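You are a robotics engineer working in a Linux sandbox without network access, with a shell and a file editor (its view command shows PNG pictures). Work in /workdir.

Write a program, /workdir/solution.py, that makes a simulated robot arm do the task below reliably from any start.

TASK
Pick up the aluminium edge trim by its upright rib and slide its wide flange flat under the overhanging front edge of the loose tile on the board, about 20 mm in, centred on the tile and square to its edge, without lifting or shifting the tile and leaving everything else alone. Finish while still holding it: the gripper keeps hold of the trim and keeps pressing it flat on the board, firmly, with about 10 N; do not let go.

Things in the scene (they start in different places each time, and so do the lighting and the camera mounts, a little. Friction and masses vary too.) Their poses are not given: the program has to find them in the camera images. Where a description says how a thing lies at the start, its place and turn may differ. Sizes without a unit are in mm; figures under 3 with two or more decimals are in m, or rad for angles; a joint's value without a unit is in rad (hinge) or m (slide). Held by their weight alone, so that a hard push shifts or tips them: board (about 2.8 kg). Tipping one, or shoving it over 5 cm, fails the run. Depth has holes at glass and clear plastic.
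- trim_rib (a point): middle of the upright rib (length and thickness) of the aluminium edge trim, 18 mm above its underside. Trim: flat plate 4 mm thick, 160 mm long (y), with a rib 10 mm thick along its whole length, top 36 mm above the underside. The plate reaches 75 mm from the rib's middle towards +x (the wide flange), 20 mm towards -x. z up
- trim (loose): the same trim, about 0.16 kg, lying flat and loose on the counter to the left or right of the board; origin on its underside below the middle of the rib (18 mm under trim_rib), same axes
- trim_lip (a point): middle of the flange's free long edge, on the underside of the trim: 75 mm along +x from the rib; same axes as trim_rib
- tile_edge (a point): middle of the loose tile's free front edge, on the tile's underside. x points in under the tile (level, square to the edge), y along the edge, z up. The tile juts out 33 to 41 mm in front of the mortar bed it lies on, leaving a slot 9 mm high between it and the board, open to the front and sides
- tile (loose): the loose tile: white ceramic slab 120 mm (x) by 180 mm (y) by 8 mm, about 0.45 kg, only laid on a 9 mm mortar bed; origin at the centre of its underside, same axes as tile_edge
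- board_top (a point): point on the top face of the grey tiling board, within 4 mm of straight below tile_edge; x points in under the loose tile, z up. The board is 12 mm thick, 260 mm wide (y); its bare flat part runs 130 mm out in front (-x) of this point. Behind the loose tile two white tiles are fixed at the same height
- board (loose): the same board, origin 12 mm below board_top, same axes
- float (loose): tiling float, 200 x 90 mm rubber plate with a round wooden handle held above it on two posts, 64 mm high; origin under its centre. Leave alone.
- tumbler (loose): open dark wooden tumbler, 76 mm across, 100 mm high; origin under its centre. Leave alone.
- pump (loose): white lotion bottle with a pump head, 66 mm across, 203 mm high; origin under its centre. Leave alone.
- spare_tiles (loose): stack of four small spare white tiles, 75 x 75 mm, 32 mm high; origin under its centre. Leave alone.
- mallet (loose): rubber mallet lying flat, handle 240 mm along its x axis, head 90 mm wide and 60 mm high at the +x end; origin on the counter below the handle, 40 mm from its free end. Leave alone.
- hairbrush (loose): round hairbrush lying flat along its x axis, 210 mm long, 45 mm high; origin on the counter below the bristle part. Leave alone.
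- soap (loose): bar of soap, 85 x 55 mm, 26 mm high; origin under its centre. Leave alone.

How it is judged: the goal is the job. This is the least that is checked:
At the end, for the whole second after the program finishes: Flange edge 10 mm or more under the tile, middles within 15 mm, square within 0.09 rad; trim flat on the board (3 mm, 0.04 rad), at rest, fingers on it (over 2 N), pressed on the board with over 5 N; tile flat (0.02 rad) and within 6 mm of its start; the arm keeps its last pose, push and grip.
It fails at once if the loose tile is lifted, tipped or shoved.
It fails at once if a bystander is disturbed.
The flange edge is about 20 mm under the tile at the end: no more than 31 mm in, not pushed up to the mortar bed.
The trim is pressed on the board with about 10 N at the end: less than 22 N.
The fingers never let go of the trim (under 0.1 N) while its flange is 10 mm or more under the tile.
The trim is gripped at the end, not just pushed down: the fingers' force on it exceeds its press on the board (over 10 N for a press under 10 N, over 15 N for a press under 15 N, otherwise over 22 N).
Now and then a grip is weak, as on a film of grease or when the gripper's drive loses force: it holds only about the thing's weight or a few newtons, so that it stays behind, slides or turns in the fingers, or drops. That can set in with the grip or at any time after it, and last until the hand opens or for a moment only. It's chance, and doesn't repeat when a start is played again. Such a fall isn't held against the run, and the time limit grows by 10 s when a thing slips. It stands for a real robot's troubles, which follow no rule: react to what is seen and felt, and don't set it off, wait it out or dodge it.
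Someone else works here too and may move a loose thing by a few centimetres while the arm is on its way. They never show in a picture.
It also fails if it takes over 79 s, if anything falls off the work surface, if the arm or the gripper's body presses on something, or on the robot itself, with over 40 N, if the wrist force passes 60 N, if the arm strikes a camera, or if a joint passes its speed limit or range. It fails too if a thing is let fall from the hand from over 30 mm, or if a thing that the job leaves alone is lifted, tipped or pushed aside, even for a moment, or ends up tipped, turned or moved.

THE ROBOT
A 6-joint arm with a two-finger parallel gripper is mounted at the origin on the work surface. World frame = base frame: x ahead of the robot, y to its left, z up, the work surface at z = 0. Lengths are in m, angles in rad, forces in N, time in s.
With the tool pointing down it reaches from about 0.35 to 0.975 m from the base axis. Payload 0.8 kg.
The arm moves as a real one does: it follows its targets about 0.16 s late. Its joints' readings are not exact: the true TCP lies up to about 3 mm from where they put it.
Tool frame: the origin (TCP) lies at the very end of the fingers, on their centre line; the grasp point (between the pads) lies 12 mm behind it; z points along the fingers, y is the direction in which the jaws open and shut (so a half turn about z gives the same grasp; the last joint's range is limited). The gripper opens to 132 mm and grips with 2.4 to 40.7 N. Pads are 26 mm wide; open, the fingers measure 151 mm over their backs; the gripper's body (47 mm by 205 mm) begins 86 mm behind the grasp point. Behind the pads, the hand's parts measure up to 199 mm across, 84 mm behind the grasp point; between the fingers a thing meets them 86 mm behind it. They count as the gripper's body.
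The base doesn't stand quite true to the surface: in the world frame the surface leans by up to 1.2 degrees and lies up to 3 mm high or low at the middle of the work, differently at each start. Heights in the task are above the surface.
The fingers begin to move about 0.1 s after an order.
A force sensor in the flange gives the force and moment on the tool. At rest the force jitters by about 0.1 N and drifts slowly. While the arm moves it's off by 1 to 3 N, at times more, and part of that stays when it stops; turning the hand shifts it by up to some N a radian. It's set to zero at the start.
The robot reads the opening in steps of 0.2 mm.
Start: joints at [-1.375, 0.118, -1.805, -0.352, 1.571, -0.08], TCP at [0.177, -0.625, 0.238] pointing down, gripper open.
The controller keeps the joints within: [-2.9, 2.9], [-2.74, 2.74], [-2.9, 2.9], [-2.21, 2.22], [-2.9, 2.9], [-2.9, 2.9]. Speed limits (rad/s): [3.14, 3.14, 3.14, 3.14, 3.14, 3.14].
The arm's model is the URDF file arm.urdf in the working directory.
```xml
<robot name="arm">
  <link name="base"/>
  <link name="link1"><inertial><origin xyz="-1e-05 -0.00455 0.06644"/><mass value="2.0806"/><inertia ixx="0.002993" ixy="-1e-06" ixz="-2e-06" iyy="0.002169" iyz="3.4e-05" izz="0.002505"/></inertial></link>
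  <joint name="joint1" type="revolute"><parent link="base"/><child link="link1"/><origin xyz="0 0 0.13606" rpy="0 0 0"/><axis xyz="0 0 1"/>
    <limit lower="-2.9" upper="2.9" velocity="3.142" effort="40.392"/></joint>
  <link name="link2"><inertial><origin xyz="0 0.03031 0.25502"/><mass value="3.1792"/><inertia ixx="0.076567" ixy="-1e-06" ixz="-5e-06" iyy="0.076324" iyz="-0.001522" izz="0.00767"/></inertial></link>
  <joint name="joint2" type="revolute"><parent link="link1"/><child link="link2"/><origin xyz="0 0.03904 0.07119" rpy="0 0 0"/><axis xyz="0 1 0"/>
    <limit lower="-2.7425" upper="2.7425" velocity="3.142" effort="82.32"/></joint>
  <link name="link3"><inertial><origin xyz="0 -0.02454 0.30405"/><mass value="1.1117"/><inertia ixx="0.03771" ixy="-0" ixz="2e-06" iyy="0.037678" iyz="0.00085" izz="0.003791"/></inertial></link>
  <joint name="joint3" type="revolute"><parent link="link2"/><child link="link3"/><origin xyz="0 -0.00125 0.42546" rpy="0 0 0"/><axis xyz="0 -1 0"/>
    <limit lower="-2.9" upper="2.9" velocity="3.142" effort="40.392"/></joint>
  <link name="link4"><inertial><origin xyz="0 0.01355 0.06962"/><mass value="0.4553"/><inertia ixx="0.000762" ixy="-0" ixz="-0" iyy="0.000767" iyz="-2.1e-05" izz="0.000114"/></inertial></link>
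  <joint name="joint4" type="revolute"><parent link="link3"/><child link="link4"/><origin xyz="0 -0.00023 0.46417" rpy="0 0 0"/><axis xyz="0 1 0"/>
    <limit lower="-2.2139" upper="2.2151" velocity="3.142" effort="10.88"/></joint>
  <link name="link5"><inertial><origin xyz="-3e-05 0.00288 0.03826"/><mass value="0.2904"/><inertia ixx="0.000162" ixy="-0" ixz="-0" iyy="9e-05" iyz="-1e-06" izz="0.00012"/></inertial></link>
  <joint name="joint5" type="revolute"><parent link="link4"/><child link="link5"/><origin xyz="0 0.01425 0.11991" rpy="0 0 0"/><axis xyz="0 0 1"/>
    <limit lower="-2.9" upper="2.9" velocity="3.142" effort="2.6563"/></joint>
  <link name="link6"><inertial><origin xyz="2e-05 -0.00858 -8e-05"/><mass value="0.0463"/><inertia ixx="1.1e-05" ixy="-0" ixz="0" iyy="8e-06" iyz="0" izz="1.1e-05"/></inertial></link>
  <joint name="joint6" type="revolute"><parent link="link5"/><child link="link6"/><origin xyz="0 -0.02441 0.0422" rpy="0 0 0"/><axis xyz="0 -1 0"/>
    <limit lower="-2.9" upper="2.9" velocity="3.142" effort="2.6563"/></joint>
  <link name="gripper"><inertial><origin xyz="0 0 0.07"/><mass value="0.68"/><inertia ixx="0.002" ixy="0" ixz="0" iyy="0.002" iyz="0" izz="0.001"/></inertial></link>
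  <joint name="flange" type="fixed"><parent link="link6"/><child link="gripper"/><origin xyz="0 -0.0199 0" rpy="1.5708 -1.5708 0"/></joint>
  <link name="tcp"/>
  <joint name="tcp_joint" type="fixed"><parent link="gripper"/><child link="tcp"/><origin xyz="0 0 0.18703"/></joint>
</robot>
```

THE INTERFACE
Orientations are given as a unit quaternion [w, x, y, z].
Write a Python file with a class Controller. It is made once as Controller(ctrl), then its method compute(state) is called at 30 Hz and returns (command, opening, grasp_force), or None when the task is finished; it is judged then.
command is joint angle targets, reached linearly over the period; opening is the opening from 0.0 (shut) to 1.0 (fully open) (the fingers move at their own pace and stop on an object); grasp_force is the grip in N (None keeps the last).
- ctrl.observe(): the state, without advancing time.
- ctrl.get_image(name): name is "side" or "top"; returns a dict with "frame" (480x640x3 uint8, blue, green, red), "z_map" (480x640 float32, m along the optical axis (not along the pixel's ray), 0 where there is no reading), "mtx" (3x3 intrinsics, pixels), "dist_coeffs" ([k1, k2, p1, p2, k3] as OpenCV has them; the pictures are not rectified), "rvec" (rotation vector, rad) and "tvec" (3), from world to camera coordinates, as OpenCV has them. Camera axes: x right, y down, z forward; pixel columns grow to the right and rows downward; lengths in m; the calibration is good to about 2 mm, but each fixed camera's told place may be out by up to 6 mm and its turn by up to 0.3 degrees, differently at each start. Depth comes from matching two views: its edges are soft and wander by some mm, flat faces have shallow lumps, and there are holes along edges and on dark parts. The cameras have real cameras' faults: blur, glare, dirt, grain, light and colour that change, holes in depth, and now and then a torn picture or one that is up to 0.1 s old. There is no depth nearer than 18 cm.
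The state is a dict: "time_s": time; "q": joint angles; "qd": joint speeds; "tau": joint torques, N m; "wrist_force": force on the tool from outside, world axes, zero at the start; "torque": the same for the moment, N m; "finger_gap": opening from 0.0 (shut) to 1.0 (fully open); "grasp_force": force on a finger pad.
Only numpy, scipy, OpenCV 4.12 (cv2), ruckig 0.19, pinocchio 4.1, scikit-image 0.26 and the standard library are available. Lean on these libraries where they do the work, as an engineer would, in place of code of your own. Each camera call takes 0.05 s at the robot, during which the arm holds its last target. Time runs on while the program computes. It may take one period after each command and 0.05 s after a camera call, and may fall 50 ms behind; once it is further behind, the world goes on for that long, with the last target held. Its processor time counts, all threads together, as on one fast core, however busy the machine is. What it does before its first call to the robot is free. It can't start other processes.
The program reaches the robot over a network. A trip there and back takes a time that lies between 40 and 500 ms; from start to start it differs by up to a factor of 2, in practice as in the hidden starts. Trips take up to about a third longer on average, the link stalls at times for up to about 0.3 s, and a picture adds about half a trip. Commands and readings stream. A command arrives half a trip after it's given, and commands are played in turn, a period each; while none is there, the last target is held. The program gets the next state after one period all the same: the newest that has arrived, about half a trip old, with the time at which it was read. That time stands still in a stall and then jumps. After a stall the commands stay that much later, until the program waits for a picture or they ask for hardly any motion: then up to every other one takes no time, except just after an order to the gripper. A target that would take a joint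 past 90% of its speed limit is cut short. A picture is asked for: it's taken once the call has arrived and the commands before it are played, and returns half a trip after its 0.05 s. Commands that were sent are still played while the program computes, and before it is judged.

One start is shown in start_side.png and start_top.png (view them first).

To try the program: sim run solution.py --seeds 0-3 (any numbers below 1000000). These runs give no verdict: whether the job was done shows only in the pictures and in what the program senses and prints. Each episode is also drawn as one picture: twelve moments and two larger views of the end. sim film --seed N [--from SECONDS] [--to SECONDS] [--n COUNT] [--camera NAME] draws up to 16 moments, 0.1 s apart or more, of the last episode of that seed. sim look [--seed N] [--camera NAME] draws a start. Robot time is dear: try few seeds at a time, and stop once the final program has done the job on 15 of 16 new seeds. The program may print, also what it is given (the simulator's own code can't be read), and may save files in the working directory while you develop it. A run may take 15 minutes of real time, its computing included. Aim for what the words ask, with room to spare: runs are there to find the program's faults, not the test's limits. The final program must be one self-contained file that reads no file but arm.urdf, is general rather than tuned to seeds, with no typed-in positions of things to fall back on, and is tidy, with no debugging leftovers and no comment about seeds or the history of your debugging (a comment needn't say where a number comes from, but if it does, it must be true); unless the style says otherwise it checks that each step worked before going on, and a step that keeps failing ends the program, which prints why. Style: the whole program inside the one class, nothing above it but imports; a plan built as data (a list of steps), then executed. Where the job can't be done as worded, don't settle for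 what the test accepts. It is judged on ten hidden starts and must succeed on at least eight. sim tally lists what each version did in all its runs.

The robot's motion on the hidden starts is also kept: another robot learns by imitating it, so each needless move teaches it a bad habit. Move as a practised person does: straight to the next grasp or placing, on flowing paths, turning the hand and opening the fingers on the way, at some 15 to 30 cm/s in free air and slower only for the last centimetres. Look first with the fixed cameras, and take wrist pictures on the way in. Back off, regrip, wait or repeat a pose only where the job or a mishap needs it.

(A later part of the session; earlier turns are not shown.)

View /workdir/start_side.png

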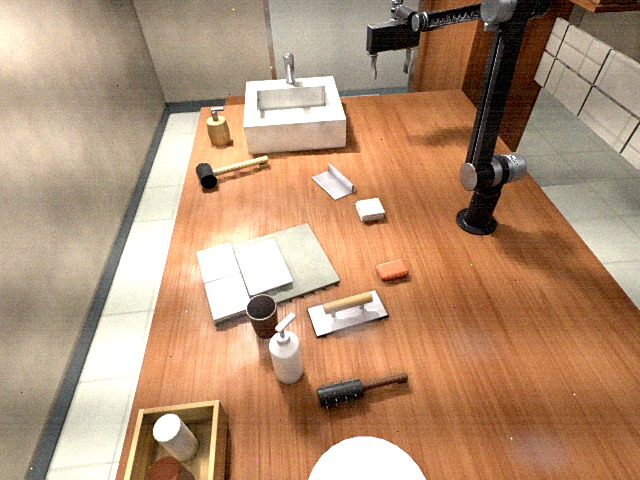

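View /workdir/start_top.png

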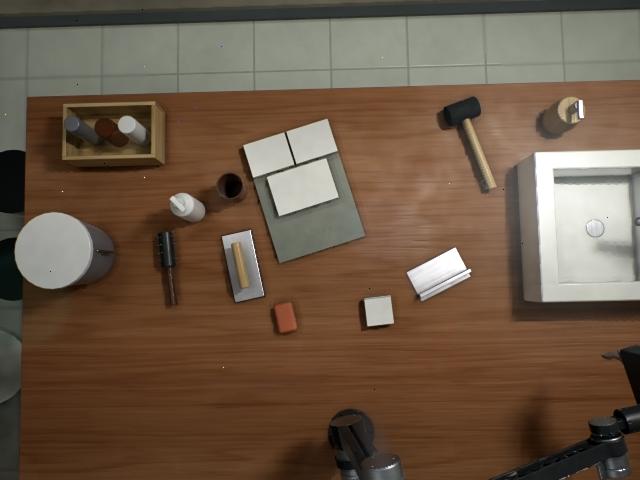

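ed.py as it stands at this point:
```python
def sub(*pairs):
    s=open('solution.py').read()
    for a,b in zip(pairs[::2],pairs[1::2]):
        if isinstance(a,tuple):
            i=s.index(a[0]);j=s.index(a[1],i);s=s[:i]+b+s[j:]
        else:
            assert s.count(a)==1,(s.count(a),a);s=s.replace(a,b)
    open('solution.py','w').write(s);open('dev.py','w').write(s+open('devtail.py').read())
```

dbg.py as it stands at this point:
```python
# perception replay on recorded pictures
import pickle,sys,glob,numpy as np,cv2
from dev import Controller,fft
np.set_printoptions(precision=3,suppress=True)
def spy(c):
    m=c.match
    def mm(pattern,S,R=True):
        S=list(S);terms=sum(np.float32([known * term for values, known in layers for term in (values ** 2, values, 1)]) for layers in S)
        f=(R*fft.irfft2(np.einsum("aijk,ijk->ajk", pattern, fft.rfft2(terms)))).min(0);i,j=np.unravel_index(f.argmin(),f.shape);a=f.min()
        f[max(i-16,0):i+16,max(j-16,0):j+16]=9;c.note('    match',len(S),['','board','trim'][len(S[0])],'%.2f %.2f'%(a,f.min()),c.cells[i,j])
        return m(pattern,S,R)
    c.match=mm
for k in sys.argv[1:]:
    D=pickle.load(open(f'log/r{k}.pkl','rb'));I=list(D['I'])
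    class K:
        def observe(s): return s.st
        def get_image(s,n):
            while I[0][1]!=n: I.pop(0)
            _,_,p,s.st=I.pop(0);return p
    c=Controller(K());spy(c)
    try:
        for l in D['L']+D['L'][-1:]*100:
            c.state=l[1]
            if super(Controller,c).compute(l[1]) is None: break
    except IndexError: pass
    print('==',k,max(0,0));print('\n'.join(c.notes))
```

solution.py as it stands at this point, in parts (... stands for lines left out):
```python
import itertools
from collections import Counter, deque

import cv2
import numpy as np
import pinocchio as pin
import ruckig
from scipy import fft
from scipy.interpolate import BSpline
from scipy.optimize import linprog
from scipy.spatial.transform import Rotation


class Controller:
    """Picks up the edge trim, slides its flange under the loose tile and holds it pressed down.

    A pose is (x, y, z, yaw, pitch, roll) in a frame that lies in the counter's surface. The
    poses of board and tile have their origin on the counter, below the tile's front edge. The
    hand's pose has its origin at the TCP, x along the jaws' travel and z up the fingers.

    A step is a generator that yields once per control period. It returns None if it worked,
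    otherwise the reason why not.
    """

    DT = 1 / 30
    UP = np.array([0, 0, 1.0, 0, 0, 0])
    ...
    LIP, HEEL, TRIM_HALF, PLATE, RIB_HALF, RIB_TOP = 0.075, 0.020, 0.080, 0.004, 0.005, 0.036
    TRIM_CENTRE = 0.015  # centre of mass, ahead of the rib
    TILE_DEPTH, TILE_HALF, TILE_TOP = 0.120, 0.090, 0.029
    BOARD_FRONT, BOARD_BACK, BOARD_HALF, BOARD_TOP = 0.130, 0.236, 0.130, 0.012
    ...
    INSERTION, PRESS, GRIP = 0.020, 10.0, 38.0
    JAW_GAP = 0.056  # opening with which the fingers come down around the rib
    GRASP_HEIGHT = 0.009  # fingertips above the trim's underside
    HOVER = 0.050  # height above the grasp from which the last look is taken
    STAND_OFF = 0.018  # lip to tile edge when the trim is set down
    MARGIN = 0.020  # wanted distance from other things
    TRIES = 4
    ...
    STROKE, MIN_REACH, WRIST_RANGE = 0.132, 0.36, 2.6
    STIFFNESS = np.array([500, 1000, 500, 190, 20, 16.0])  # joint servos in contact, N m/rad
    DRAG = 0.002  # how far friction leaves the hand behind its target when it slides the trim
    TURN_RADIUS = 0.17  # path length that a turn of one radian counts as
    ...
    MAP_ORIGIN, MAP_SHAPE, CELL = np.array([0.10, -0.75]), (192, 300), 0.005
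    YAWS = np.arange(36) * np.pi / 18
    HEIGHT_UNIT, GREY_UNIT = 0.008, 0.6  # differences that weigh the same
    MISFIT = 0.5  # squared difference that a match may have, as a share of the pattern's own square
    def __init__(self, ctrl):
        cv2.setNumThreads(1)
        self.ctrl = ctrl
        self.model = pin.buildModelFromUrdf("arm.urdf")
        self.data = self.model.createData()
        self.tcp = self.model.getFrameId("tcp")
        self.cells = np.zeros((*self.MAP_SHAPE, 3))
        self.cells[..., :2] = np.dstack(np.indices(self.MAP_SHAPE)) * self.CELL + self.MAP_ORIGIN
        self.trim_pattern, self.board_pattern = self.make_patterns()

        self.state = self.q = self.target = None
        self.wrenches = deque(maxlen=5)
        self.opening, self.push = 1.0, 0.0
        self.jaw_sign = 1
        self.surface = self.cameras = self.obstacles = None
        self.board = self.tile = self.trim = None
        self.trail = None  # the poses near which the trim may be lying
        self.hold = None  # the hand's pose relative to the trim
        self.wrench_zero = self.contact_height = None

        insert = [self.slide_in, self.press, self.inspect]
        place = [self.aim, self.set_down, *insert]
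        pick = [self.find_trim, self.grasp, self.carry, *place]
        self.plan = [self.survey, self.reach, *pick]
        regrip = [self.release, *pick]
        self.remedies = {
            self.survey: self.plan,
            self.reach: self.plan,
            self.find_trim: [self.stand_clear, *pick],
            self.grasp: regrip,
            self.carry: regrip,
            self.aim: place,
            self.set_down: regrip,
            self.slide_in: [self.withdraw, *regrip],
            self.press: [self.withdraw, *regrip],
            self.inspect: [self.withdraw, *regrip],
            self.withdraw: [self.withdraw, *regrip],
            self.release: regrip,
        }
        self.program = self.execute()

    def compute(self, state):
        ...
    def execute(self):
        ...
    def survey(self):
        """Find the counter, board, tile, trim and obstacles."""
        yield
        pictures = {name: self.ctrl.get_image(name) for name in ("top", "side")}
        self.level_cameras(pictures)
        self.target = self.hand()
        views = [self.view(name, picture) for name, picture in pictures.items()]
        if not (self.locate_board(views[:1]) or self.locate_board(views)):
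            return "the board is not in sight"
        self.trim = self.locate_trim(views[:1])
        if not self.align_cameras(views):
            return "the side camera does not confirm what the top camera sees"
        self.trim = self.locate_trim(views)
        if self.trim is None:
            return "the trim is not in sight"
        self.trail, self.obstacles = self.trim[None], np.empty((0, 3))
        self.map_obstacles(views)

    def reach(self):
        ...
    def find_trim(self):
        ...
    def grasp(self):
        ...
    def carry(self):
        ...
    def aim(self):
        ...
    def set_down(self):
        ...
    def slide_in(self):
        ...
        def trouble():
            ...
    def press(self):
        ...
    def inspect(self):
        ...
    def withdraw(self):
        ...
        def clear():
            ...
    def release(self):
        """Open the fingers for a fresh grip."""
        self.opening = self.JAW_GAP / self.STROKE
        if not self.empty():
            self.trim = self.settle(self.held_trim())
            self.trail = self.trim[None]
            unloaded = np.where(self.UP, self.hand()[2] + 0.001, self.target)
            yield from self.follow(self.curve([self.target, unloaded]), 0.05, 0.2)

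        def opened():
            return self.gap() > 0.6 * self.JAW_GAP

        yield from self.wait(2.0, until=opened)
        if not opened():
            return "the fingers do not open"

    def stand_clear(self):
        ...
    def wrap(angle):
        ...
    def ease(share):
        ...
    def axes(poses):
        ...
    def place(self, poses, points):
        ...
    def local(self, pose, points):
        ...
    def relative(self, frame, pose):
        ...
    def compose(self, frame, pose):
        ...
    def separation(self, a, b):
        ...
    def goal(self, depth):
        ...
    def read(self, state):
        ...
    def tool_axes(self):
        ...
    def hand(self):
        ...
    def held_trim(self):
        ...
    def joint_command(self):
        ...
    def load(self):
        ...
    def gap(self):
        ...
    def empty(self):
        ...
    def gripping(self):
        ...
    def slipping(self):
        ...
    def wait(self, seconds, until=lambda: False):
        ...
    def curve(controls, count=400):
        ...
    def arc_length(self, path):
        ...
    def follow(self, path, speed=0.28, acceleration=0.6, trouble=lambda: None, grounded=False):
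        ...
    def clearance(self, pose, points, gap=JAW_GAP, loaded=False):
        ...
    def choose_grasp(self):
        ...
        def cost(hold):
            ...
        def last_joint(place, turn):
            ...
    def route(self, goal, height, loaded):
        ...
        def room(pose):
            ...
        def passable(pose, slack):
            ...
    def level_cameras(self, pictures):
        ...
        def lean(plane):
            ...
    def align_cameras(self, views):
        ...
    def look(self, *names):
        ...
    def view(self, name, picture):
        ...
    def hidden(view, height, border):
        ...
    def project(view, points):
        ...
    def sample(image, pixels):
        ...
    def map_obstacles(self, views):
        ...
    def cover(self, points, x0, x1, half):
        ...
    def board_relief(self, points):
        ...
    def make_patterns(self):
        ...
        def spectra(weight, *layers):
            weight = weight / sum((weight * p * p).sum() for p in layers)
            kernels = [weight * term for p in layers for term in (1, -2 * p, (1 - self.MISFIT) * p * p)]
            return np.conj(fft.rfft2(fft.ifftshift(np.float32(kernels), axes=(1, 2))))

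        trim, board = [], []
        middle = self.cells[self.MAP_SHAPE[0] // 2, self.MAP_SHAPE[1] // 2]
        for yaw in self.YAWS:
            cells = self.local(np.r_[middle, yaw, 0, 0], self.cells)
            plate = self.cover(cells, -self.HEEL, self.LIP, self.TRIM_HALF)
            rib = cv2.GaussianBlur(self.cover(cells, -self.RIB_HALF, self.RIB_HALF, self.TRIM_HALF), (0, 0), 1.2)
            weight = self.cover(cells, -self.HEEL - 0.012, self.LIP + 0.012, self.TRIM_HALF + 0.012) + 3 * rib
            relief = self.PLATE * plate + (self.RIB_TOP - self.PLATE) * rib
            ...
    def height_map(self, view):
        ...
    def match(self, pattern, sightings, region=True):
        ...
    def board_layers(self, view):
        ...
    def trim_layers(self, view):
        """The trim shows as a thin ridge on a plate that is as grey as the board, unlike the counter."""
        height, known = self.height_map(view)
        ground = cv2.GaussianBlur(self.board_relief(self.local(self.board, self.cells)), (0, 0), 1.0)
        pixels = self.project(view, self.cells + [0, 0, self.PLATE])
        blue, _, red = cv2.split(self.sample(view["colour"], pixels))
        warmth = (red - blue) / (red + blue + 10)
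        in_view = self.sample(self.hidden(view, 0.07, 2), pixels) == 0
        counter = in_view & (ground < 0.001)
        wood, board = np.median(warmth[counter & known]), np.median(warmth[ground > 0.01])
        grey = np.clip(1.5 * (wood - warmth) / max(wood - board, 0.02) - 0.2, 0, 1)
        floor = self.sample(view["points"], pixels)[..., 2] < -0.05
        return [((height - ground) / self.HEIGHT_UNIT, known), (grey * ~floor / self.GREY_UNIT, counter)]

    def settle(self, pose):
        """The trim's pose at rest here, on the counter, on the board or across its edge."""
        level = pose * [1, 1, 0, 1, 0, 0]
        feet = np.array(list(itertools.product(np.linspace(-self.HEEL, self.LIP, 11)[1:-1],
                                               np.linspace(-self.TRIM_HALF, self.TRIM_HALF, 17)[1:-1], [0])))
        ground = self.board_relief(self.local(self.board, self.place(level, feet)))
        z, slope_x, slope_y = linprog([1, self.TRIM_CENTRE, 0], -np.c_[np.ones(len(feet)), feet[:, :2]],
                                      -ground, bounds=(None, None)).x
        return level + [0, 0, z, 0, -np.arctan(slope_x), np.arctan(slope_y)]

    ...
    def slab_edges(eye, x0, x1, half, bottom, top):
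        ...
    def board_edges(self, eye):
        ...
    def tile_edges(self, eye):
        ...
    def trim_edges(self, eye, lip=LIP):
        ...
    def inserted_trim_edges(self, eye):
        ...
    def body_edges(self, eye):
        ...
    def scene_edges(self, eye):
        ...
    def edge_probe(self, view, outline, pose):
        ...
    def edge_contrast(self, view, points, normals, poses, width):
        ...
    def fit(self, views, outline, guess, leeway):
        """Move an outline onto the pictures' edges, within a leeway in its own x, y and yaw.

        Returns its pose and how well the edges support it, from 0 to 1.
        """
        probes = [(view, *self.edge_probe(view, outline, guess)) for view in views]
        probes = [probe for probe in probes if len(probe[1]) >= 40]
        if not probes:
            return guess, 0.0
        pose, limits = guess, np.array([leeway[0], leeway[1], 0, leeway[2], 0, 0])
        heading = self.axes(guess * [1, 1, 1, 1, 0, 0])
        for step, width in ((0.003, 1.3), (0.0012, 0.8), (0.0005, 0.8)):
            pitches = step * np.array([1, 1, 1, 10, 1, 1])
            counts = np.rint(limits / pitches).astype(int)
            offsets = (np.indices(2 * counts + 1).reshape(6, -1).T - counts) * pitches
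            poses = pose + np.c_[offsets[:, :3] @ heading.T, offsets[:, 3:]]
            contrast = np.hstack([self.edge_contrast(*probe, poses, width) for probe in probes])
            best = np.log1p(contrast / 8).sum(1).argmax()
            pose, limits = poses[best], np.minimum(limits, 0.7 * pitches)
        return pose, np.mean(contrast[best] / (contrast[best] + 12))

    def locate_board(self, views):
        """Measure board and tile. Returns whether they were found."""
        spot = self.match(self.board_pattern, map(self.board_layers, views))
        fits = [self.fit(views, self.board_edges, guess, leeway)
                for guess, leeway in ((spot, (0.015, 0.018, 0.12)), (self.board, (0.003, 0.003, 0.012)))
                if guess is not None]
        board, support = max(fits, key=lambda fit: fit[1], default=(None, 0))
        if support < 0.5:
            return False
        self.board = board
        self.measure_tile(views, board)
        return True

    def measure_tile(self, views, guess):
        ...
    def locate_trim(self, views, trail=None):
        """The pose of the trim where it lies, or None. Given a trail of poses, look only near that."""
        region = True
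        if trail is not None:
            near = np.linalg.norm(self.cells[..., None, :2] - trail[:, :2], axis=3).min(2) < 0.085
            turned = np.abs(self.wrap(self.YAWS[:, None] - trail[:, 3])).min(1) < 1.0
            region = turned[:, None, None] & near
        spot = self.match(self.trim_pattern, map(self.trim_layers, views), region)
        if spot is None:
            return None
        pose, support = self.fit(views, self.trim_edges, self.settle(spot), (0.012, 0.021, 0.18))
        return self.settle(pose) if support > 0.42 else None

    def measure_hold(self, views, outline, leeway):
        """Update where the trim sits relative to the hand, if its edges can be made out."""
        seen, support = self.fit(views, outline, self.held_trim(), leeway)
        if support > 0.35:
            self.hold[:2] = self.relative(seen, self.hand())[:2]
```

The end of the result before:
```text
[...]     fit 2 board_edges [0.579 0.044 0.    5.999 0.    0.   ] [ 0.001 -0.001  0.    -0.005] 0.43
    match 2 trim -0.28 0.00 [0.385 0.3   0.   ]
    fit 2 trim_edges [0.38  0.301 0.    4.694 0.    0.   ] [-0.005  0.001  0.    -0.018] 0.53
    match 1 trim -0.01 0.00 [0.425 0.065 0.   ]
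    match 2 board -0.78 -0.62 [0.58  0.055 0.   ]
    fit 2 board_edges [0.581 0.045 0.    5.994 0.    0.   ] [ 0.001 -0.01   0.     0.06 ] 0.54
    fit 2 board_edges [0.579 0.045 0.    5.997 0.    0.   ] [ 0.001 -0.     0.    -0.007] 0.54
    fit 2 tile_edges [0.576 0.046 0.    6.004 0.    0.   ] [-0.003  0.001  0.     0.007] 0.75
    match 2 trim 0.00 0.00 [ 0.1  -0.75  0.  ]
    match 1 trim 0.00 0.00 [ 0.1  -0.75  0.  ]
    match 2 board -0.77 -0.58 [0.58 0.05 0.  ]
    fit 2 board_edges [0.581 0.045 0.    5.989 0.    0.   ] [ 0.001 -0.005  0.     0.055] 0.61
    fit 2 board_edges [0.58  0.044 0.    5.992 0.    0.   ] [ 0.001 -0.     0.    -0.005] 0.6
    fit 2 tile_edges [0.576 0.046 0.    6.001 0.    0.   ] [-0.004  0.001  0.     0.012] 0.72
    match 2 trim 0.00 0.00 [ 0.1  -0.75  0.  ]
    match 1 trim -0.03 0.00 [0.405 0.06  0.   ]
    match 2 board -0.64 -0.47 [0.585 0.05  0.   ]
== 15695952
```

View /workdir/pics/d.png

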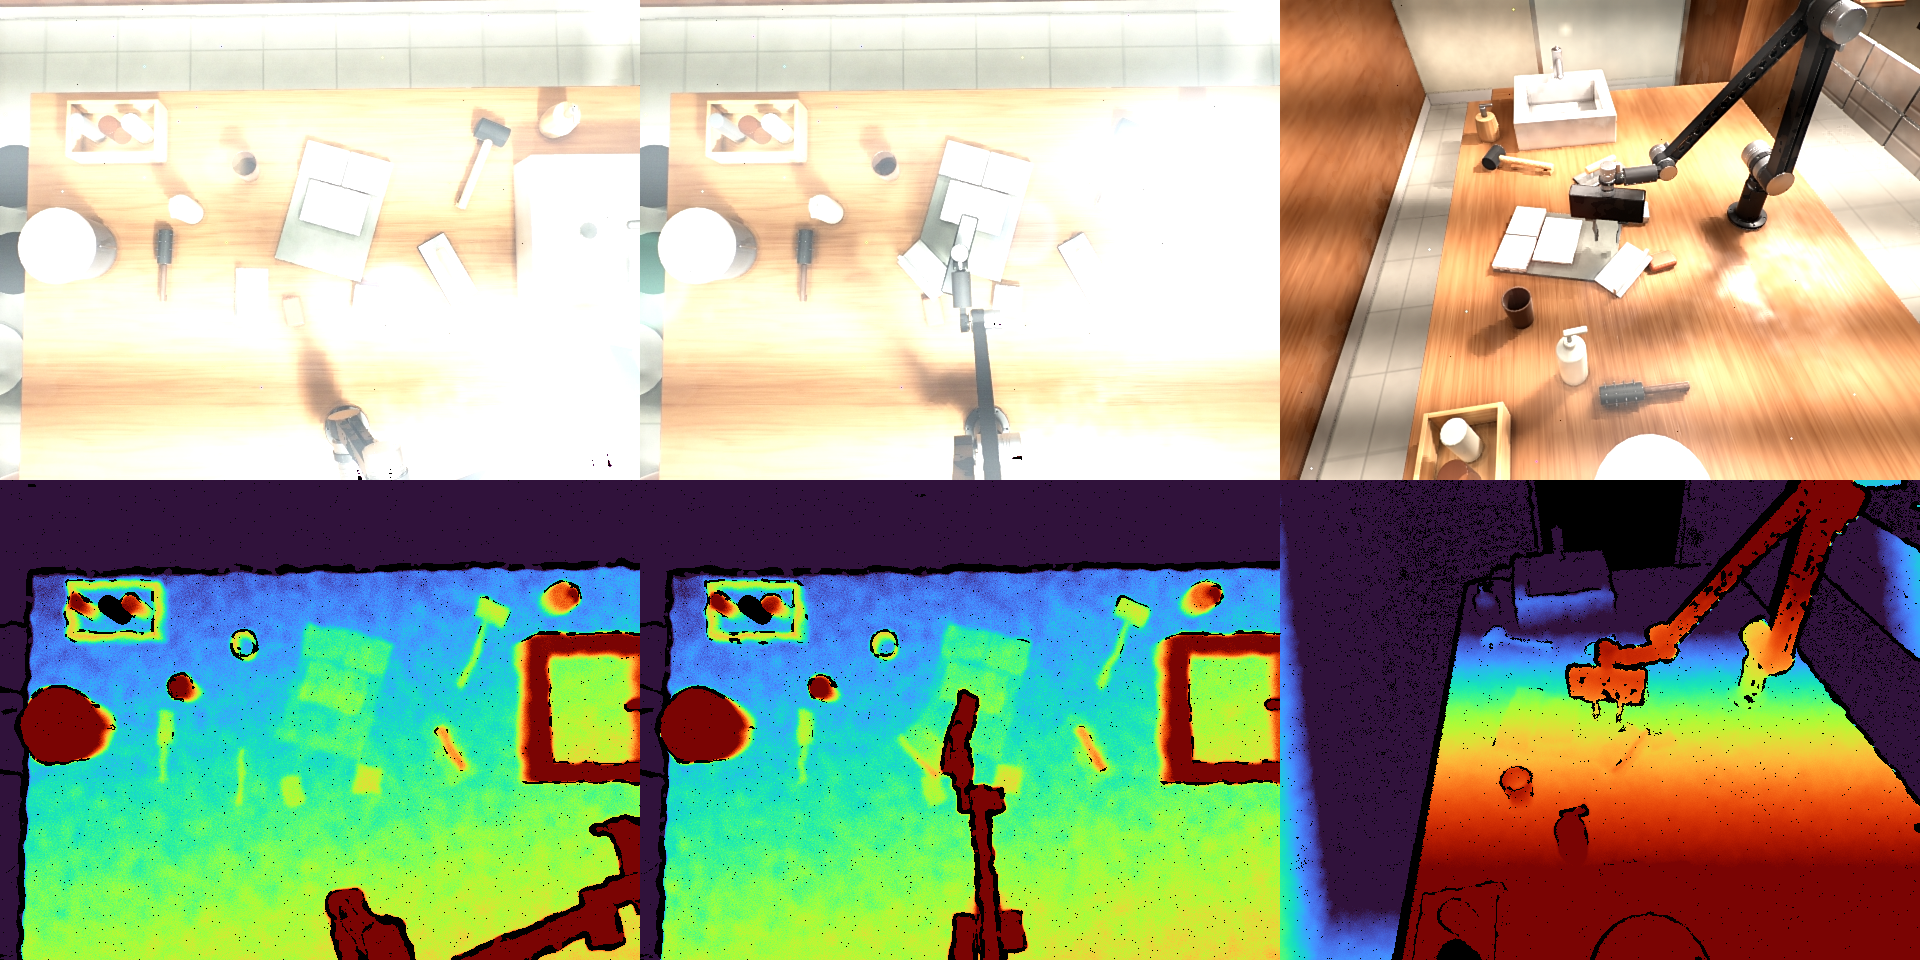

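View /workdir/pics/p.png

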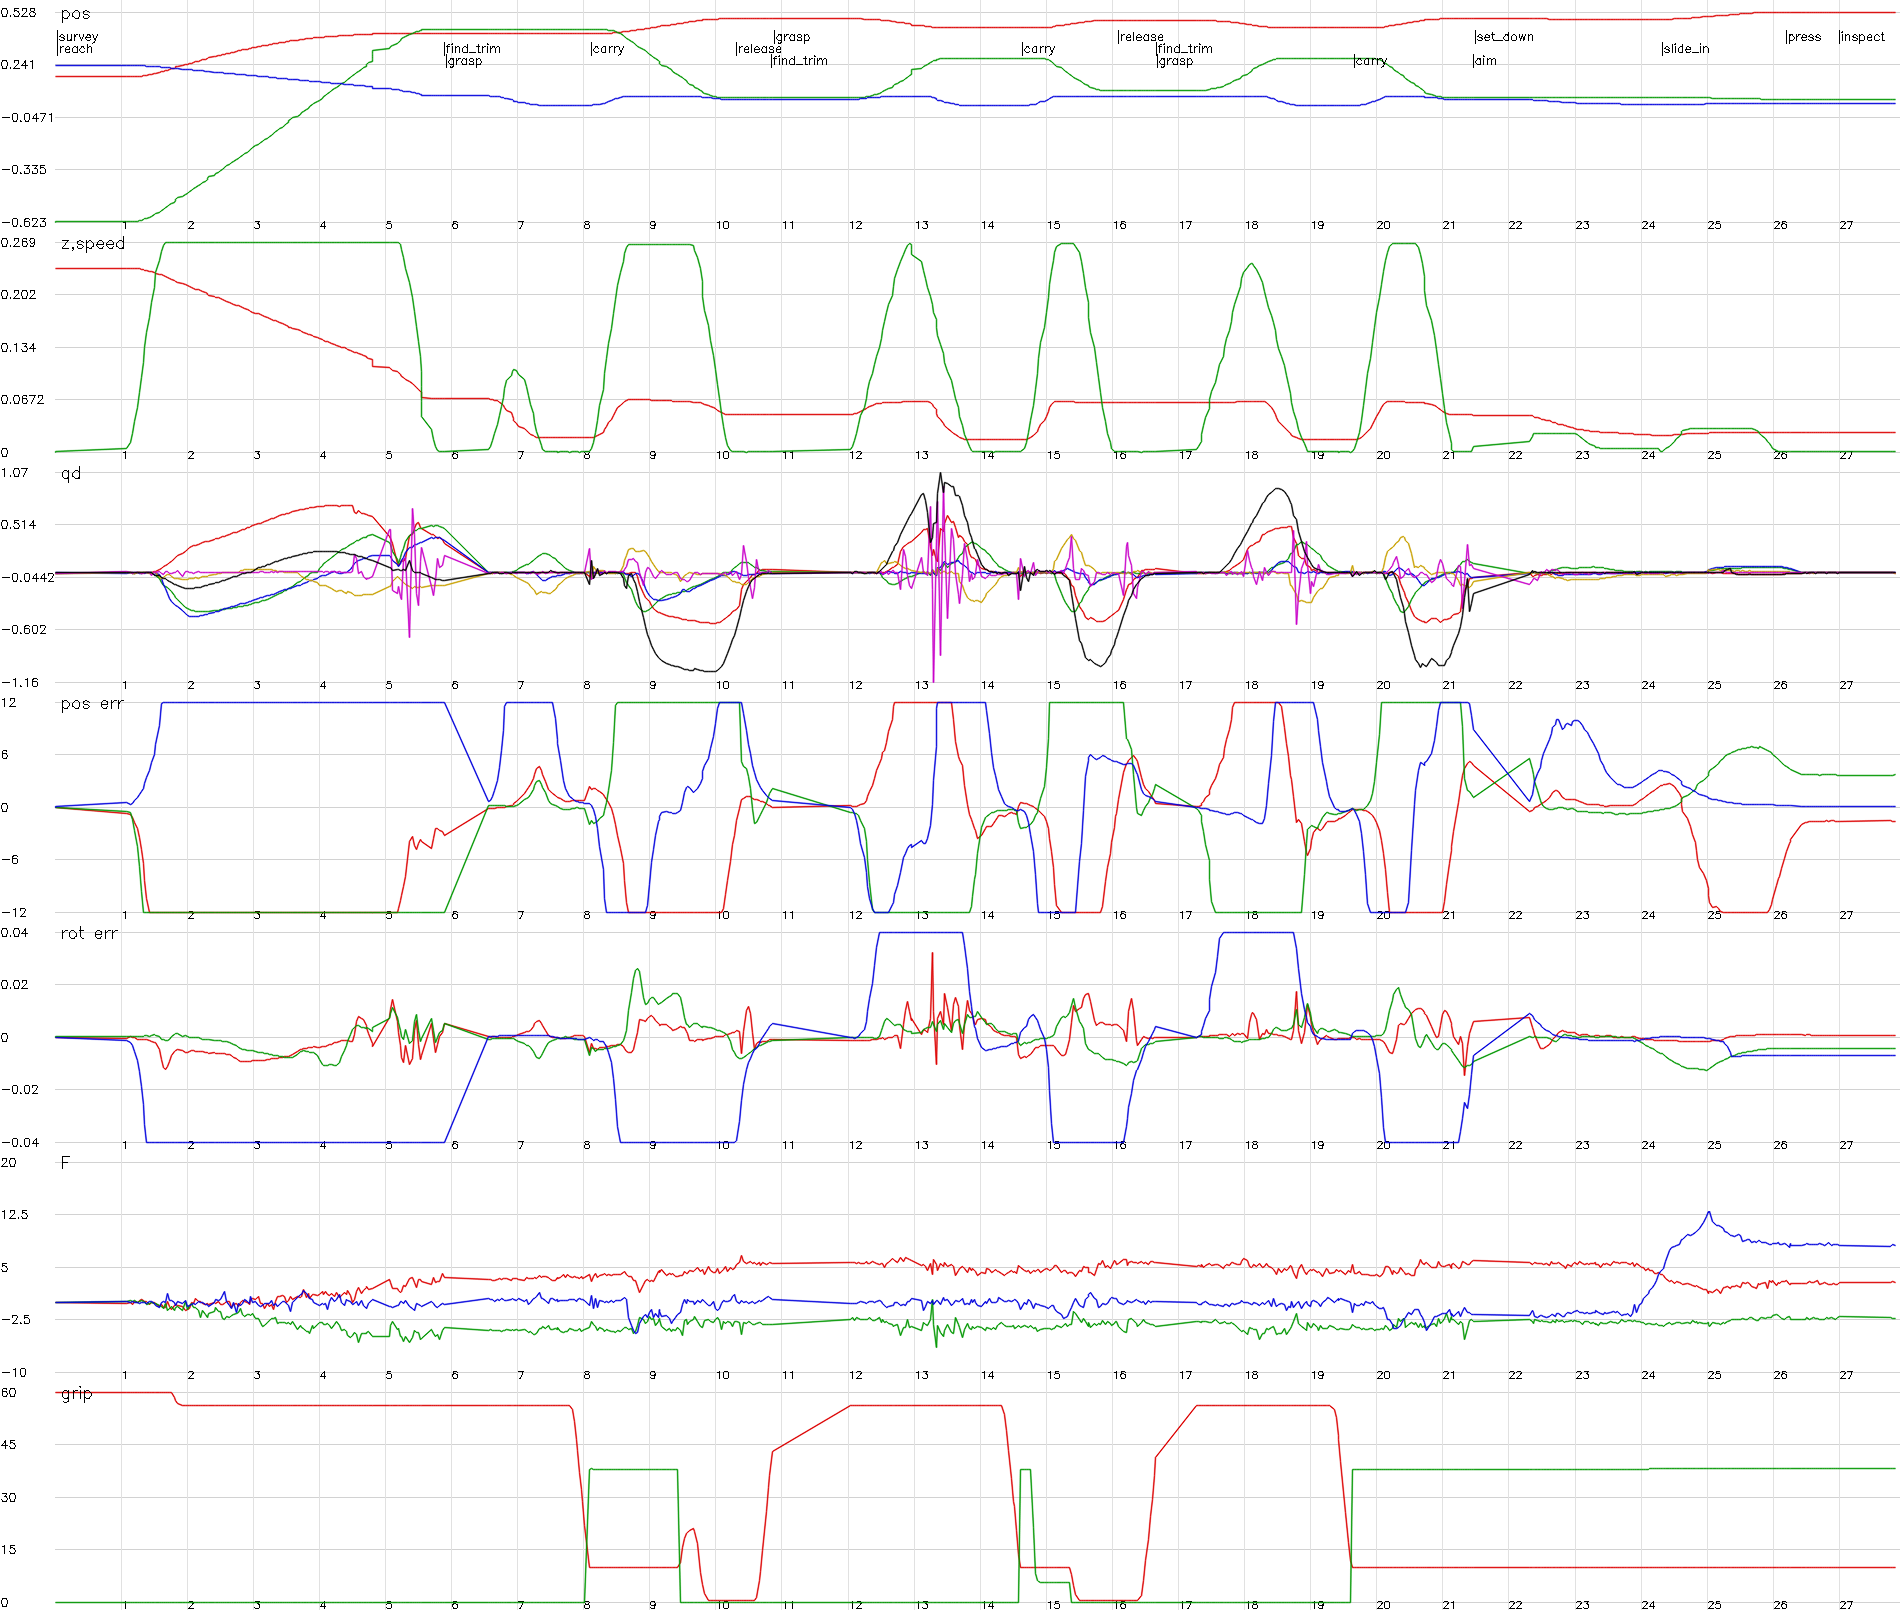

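```bash
cd /workdir; cp solution.py old.py; python3 - <<'E'
from ed import sub
sub(('            contrast = np.hstack','    def locate_board'),'''            contrasts = [self.edge_contrast(*probe, poses, width) for probe in probes]
            best = np.log1p(np.hstack(contrasts) / 8).sum(1).argmax()
            pose, limits = poses[best], np.minimum(limits, 0.7 * pitches)
        supports = [np.mean(contrast[best] / (contrast[best] + 12)) for contrast in contrasts]
        return pose, 0.8 * max(supports) + 0.2 * min(supports)  # glare may blind one camera

''',
'''        return [((height - ground) / self.HEIGHT_UNIT, known), (''','''        above = np.float32(np.where(known, np.maximum(height - ground, 0), 0))
        ridges = cv2.morphologyEx(above, cv2.MORPH_TOPHAT, cv2.getStructuringElement(cv2.MORPH_ELLIPSE, (11, 11)))
        return [(ridges / self.HEIGHT_UNIT, known), (''',
'relief = self.PLATE * plate + (self.RIB_TOP - self.PLATE) * rib','relief = (self.RIB_TOP - self.PLATE) * rib',
('    def settle','        return level +'),'''    def settle(self, pose, on_clutter=False):
        """The trim's pose at rest here: on the counter, the board and, if asked, other low things."""
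        level = pose * [1, 1, 0, 1, 0, 0]
        feet = np.array(list(itertools.product(np.linspace(-self.HEEL, self.LIP, 11)[1:-1],
                                               np.linspace(-self.TRIM_HALF, self.TRIM_HALF, 17)[1:-1], [0])))
        feet[:, 2] = self.board_relief(self.local(self.board, self.place(level, feet)))
        if on_clutter:
            points = self.local(level, self.obstacles[self.obstacles[:, 2] < 0.045])
            under = self.cover(points, 0.005 - self.HEEL, self.LIP - 0.005, self.TRIM_HALF - 0.005) == 1
            feet = np.vstack([feet, points[under] - [0, 0, 0.003]])  # the highest points are partly noise
        z, slope_x, slope_y = linprog([1, self.TRIM_CENTRE, 0], -np.c_[np.ones(len(feet)), feet[:, :2]],
                                      -feet[:, 2], bounds=(None, None)).x
''',
('        pose, support = self.fit(views, self.trim_edges, self.settle(spot)','    def measure_hold'),'''        fits = []
        for on_clutter in (False, True):
            guess = self.settle(spot, on_clutter)
            if not on_clutter or guess[2] > self.settle(spot)[2] + 0.002:
                pose, _ = self.fit(views, self.trim_edges, guess, (0.012, 0.021, 0.18))
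                fits.append(self.fit(views, self.trim_edges, self.settle(pose, on_clutter), (0.003, 0.003, 0.012)))
        pose, support = max(fits, key=lambda fit: fit[1])
        return pose if support > 0.45 else None

''',
'''        self.surface = self.cameras = self.obstacles = None
''','''        self.surface = self.cameras = None
        self.obstacles = np.empty((0, 3))
''',
'self.trail, self.obstacles = self.trim[None], np.empty((0, 3))','self.trail = self.trim[None]')
sub('guess[2] > self.settle(spot)[2] + 0.002','not np.allclose(guess, self.settle(spot), atol=0.002)')
E
python3 dbg.py 15686756| grep -E "==|match . trim|trim_e|find_trim"|head -24
cat > chk2.py <<'E'
# old and new trim location on every recorded survey / find_trim picture
import pickle,glob,numpy as np,old,solution
np.set_printoptions(precision=3,suppress=True,linewidth=200)
C=[old.Controller(None),solution.Controller(None)]
for f in sorted(glob.glob('log/r*')):
    D=pickle.load(open(f,'rb'));I=D['I'];R=[]
    for c in C:
        c.level_cameras({n:p for _,n,p,_ in I[:2]});c.board=None;c.obstacles=np.empty((0,3));r=[]
        for n in D['cams']: c.cameras[n].update(D['cams'][n])
        for i,a in enumerate(I):
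            if a[1]!='top' or a[0] not in('survey','find_trim'):continue
            P=[a]+[b for b in I[i+1:i+2] if b[1]=='side'];c.state=P[-1][3];V=[c.view(x[1],x[2]) for x in P]
            if len(V)==2:c.locate_board(V)
            if a[0]=='survey': c.trim=t=c.locate_trim(V);c.map_obstacles(V)
            else:
                e=c.compose(c.tile,np.array([-.08,0,0,0,0,0]));e[3]=c.trim[3]+c.wrap(e[3]-c.trim[3])
                t=c.locate_trim(V,c.trim[None] if len(r)==1 else np.linspace(c.trim,e,12))
            r.append(t)
        R.append(r)
    print(f,[('%s/%s'%(a is not None,b)) if a is None or b is None else '%.0f%s'%(1e3*c.separation(a,b),'' if abs(a-b)[[2,4,5]].max()<.002 else 'T%s'%b) for a,b in zip(*R)])
E
python3 chk2.py
```

```text
== 15686756 0
    match 1 trim -0.34 -0.21 [0.375 0.305 0.   ]
    fit 1 trim_edges [0.376 0.302 0.    4.702 0.    0.   ] [ 0.001 -0.003  0.    -0.01 ] 0.29
    fit 1 trim_edges [0.376 0.302 0.    4.702 0.    0.   ] [0. 0. 0. 0.] 0.29
    match 2 trim -0.67 -0.19 [0.38 0.3  0.  ]
    fit 2 trim_edges [0.38  0.303 0.    4.68  0.    0.   ] [ 0.     0.003  0.    -0.032] 0.61
    fit 2 trim_edges [0.379 0.302 0.    4.687 0.    0.   ] [-0.001 -0.001  0.     0.007] 0.61
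    match 1 trim -0.10 -0.03 [0.385 0.31  0.   ]
    fit 1 trim_edges [0.379 0.309 0.    4.728 0.    0.   ] [-0.006 -0.001  0.     0.19 ] 0.43
    fit 1 trim_edges [0.379 0.309 0.    4.723 0.    0.   ] [-0.     0.     0.    -0.005] 0.41
    match 2 trim -0.25 0.00 [0.39  0.305 0.   ]
    fit 2 trim_edges [0.38  0.301 0.    4.693 0.    0.   ] [-0.01  -0.004  0.     0.155] 0.59
    fit 2 trim_edges [0.38  0.301 0.    4.688 0.    0.   ] [ 0.    -0.     0.    -0.005] 0.6
find_trim 6.74 None
    match 1 trim -0.13 -0.03 [0.43 0.19 0.  ]
    fit 1 trim_edges [ 0.433  0.192  0.003  5.431 -0.247  0.   ] [0.003 0.002 0.    0.02 ] 0.5
    fit 1 trim_edges [ 0.432  0.192  0.003  5.436 -0.247  0.   ] [-0.    -0.     0.     0.005] 0.5
    fit 1 trim_edges [ 0.434  0.202  0.015  5.316 -0.087 -0.111] [ 0.004  0.012  0.    -0.095] 0.47
    fit 1 trim_edges [ 0.433  0.201  0.011  5.323 -0.194 -0.133] [-0.    -0.001  0.     0.007] 0.48
    match 2 trim -0.25 0.00 [0.43 0.19 0.  ]
    fit 2 trim_edges [ 0.434  0.195  0.002  5.381 -0.207  0.   ] [ 0.004  0.005  0.    -0.204] 0.48
    fit 2 trim_edges [ 0.435  0.193  0.003  5.398 -0.247  0.   ] [ 0.001 -0.002  0.     0.017] 0.48
    fit 2 trim_edges [ 0.433  0.187  0.012  5.49  -0.157 -0.147] [ 0.003 -0.003  0.    -0.095] 0.55
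    fit 2 trim_edges [ 0.434  0.188  0.012  5.495 -0.19  -0.143] [0.    0.    0.    0.005] 0.54
log/r15686756.pkl ['1', '1', 'False/[ 0.434  0.188  0.012  5.495 -0.19  -0.143]', 'False/[ 0.434  0.187  0.013  5.493 -0.185 -0.155]', 'False/[ 0.431  0.191  0.013  5.501 -0.185 -0.155]', 'False/[ 0.432  0.191  0.013  5.477 -0.186 -0.152]']
log/r15687616.pkl ['0', '0', '1']
log/r15689149.pkl ['0', '0', '0']
log/r15695952.pkl ['0', '1', '0', '0']
log/r87998840.pkl ['0', '0']
log/r87999776.pkl ['0', '1']
log/r88000130.pkl ['0', '0']
log/r88003375.pkl ['0', '1']
log/r88172960.pkl ['0', '0']
log/r88173217.pkl ['0', '0']
log/r88174406.pkl ['0', '0']
log/r88175044.pkl ['0', '1']
log/r88558963.pkl ['0', '1', 'False/None', 'False/None', 'False/None', 'False/[ 0.613  0.13   0.026  6.156 -0.4    0.004]']
log/r88576344.pkl ['0', '0', '0', 'False/None', 'True/None', 'True/None', '247T[ 0.533  0.086  0.016  0.227 -0.34   0.   ]', 'True/None']
log/r88582649.pkl ['0', '0', 'False/None', 'False/None', 'False/[ 0.58   0.052  0.018  0.103 -0.344  0.031]', 'False/[ 0.564  0.05   0.015  0.152 -0.29   0.   ]']
log/r88599174.pkl ['1', '0', 'False/None', 'False/None', 'False/None', 'False/None']
log/r88651800.pkl ['0', '0']
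log/r88652538.pkl ['0', '1']
log/r88653085.pkl ['0', '0']
log/r88662270.pkl ['0', '0', 'True/None']
log/r88665041.pkl ['0', '1']
log/r88665644.pkl ['1', '0']
```

```bash
cd /workdir; python3 - <<'E'
s=open('chk2.py').read()
s=s.replace("for f in sorted(glob.glob('log/r*')):","""from scipy import fft
def spy(c):
    m=c.match
    def mm(p,S,R=True):
        S=list(S)
        if len(S[0])==2:
            t=sum(np.float32([k*x for v,k in l for x in (v**2,v,1)]) for l in S);f=(R*fft.irfft2(np.einsum("aijk,ijk->ajk",p,fft.rfft2(t)))).min(0);i,j=np.unravel_index(f.argmin(),f.shape);a=f.min()
            f[max(i-12,0):i+12,max(j-12,0):j+12]=9;print('   ',len(S),'%.3f %.3f'%(a,f.min()),c.cells[i,j])
        return m(p,S,R)
    c.match=mm
spy(C[1])
for f in ['log/r88662270.pkl','log/r88576344.pkl']:""")
exec(s)
E
```

```text
    2 -0.804 -0.214 [ 0.455 -0.16   0.   ]
    1 -0.184 -0.045 [ 0.45 -0.15  0.  ]
    2 -0.038 0.000 [0.54 0.08 0.  ]
log/r88662270.pkl ['0', '0', 'True/None']
    2 -0.690 -0.165 [0.525 0.365 0.   ]
    1 -0.303 -0.077 [0.525 0.36  0.   ]
    2 -0.143 -0.043 [0.54 0.08 0.  ]
    2 -0.037 -0.013 [0.56 0.08 0.  ]
    2 -0.061 -0.045 [0.6   0.225 0.   ]
    2 -0.125 -0.051 [0.6   0.225 0.   ]
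    2 -0.115 -0.093 [0.545 0.085 0.   ]
    2 -0.115 -0.113 [0.6   0.225 0.   ]
log/r88576344.pkl ['0', '0', '0', 'False/None', 'True/None', 'True/None', '247T[ 0.533  0.086  0.016  0.227 -0.34   0.   ]', 'True/None']
```

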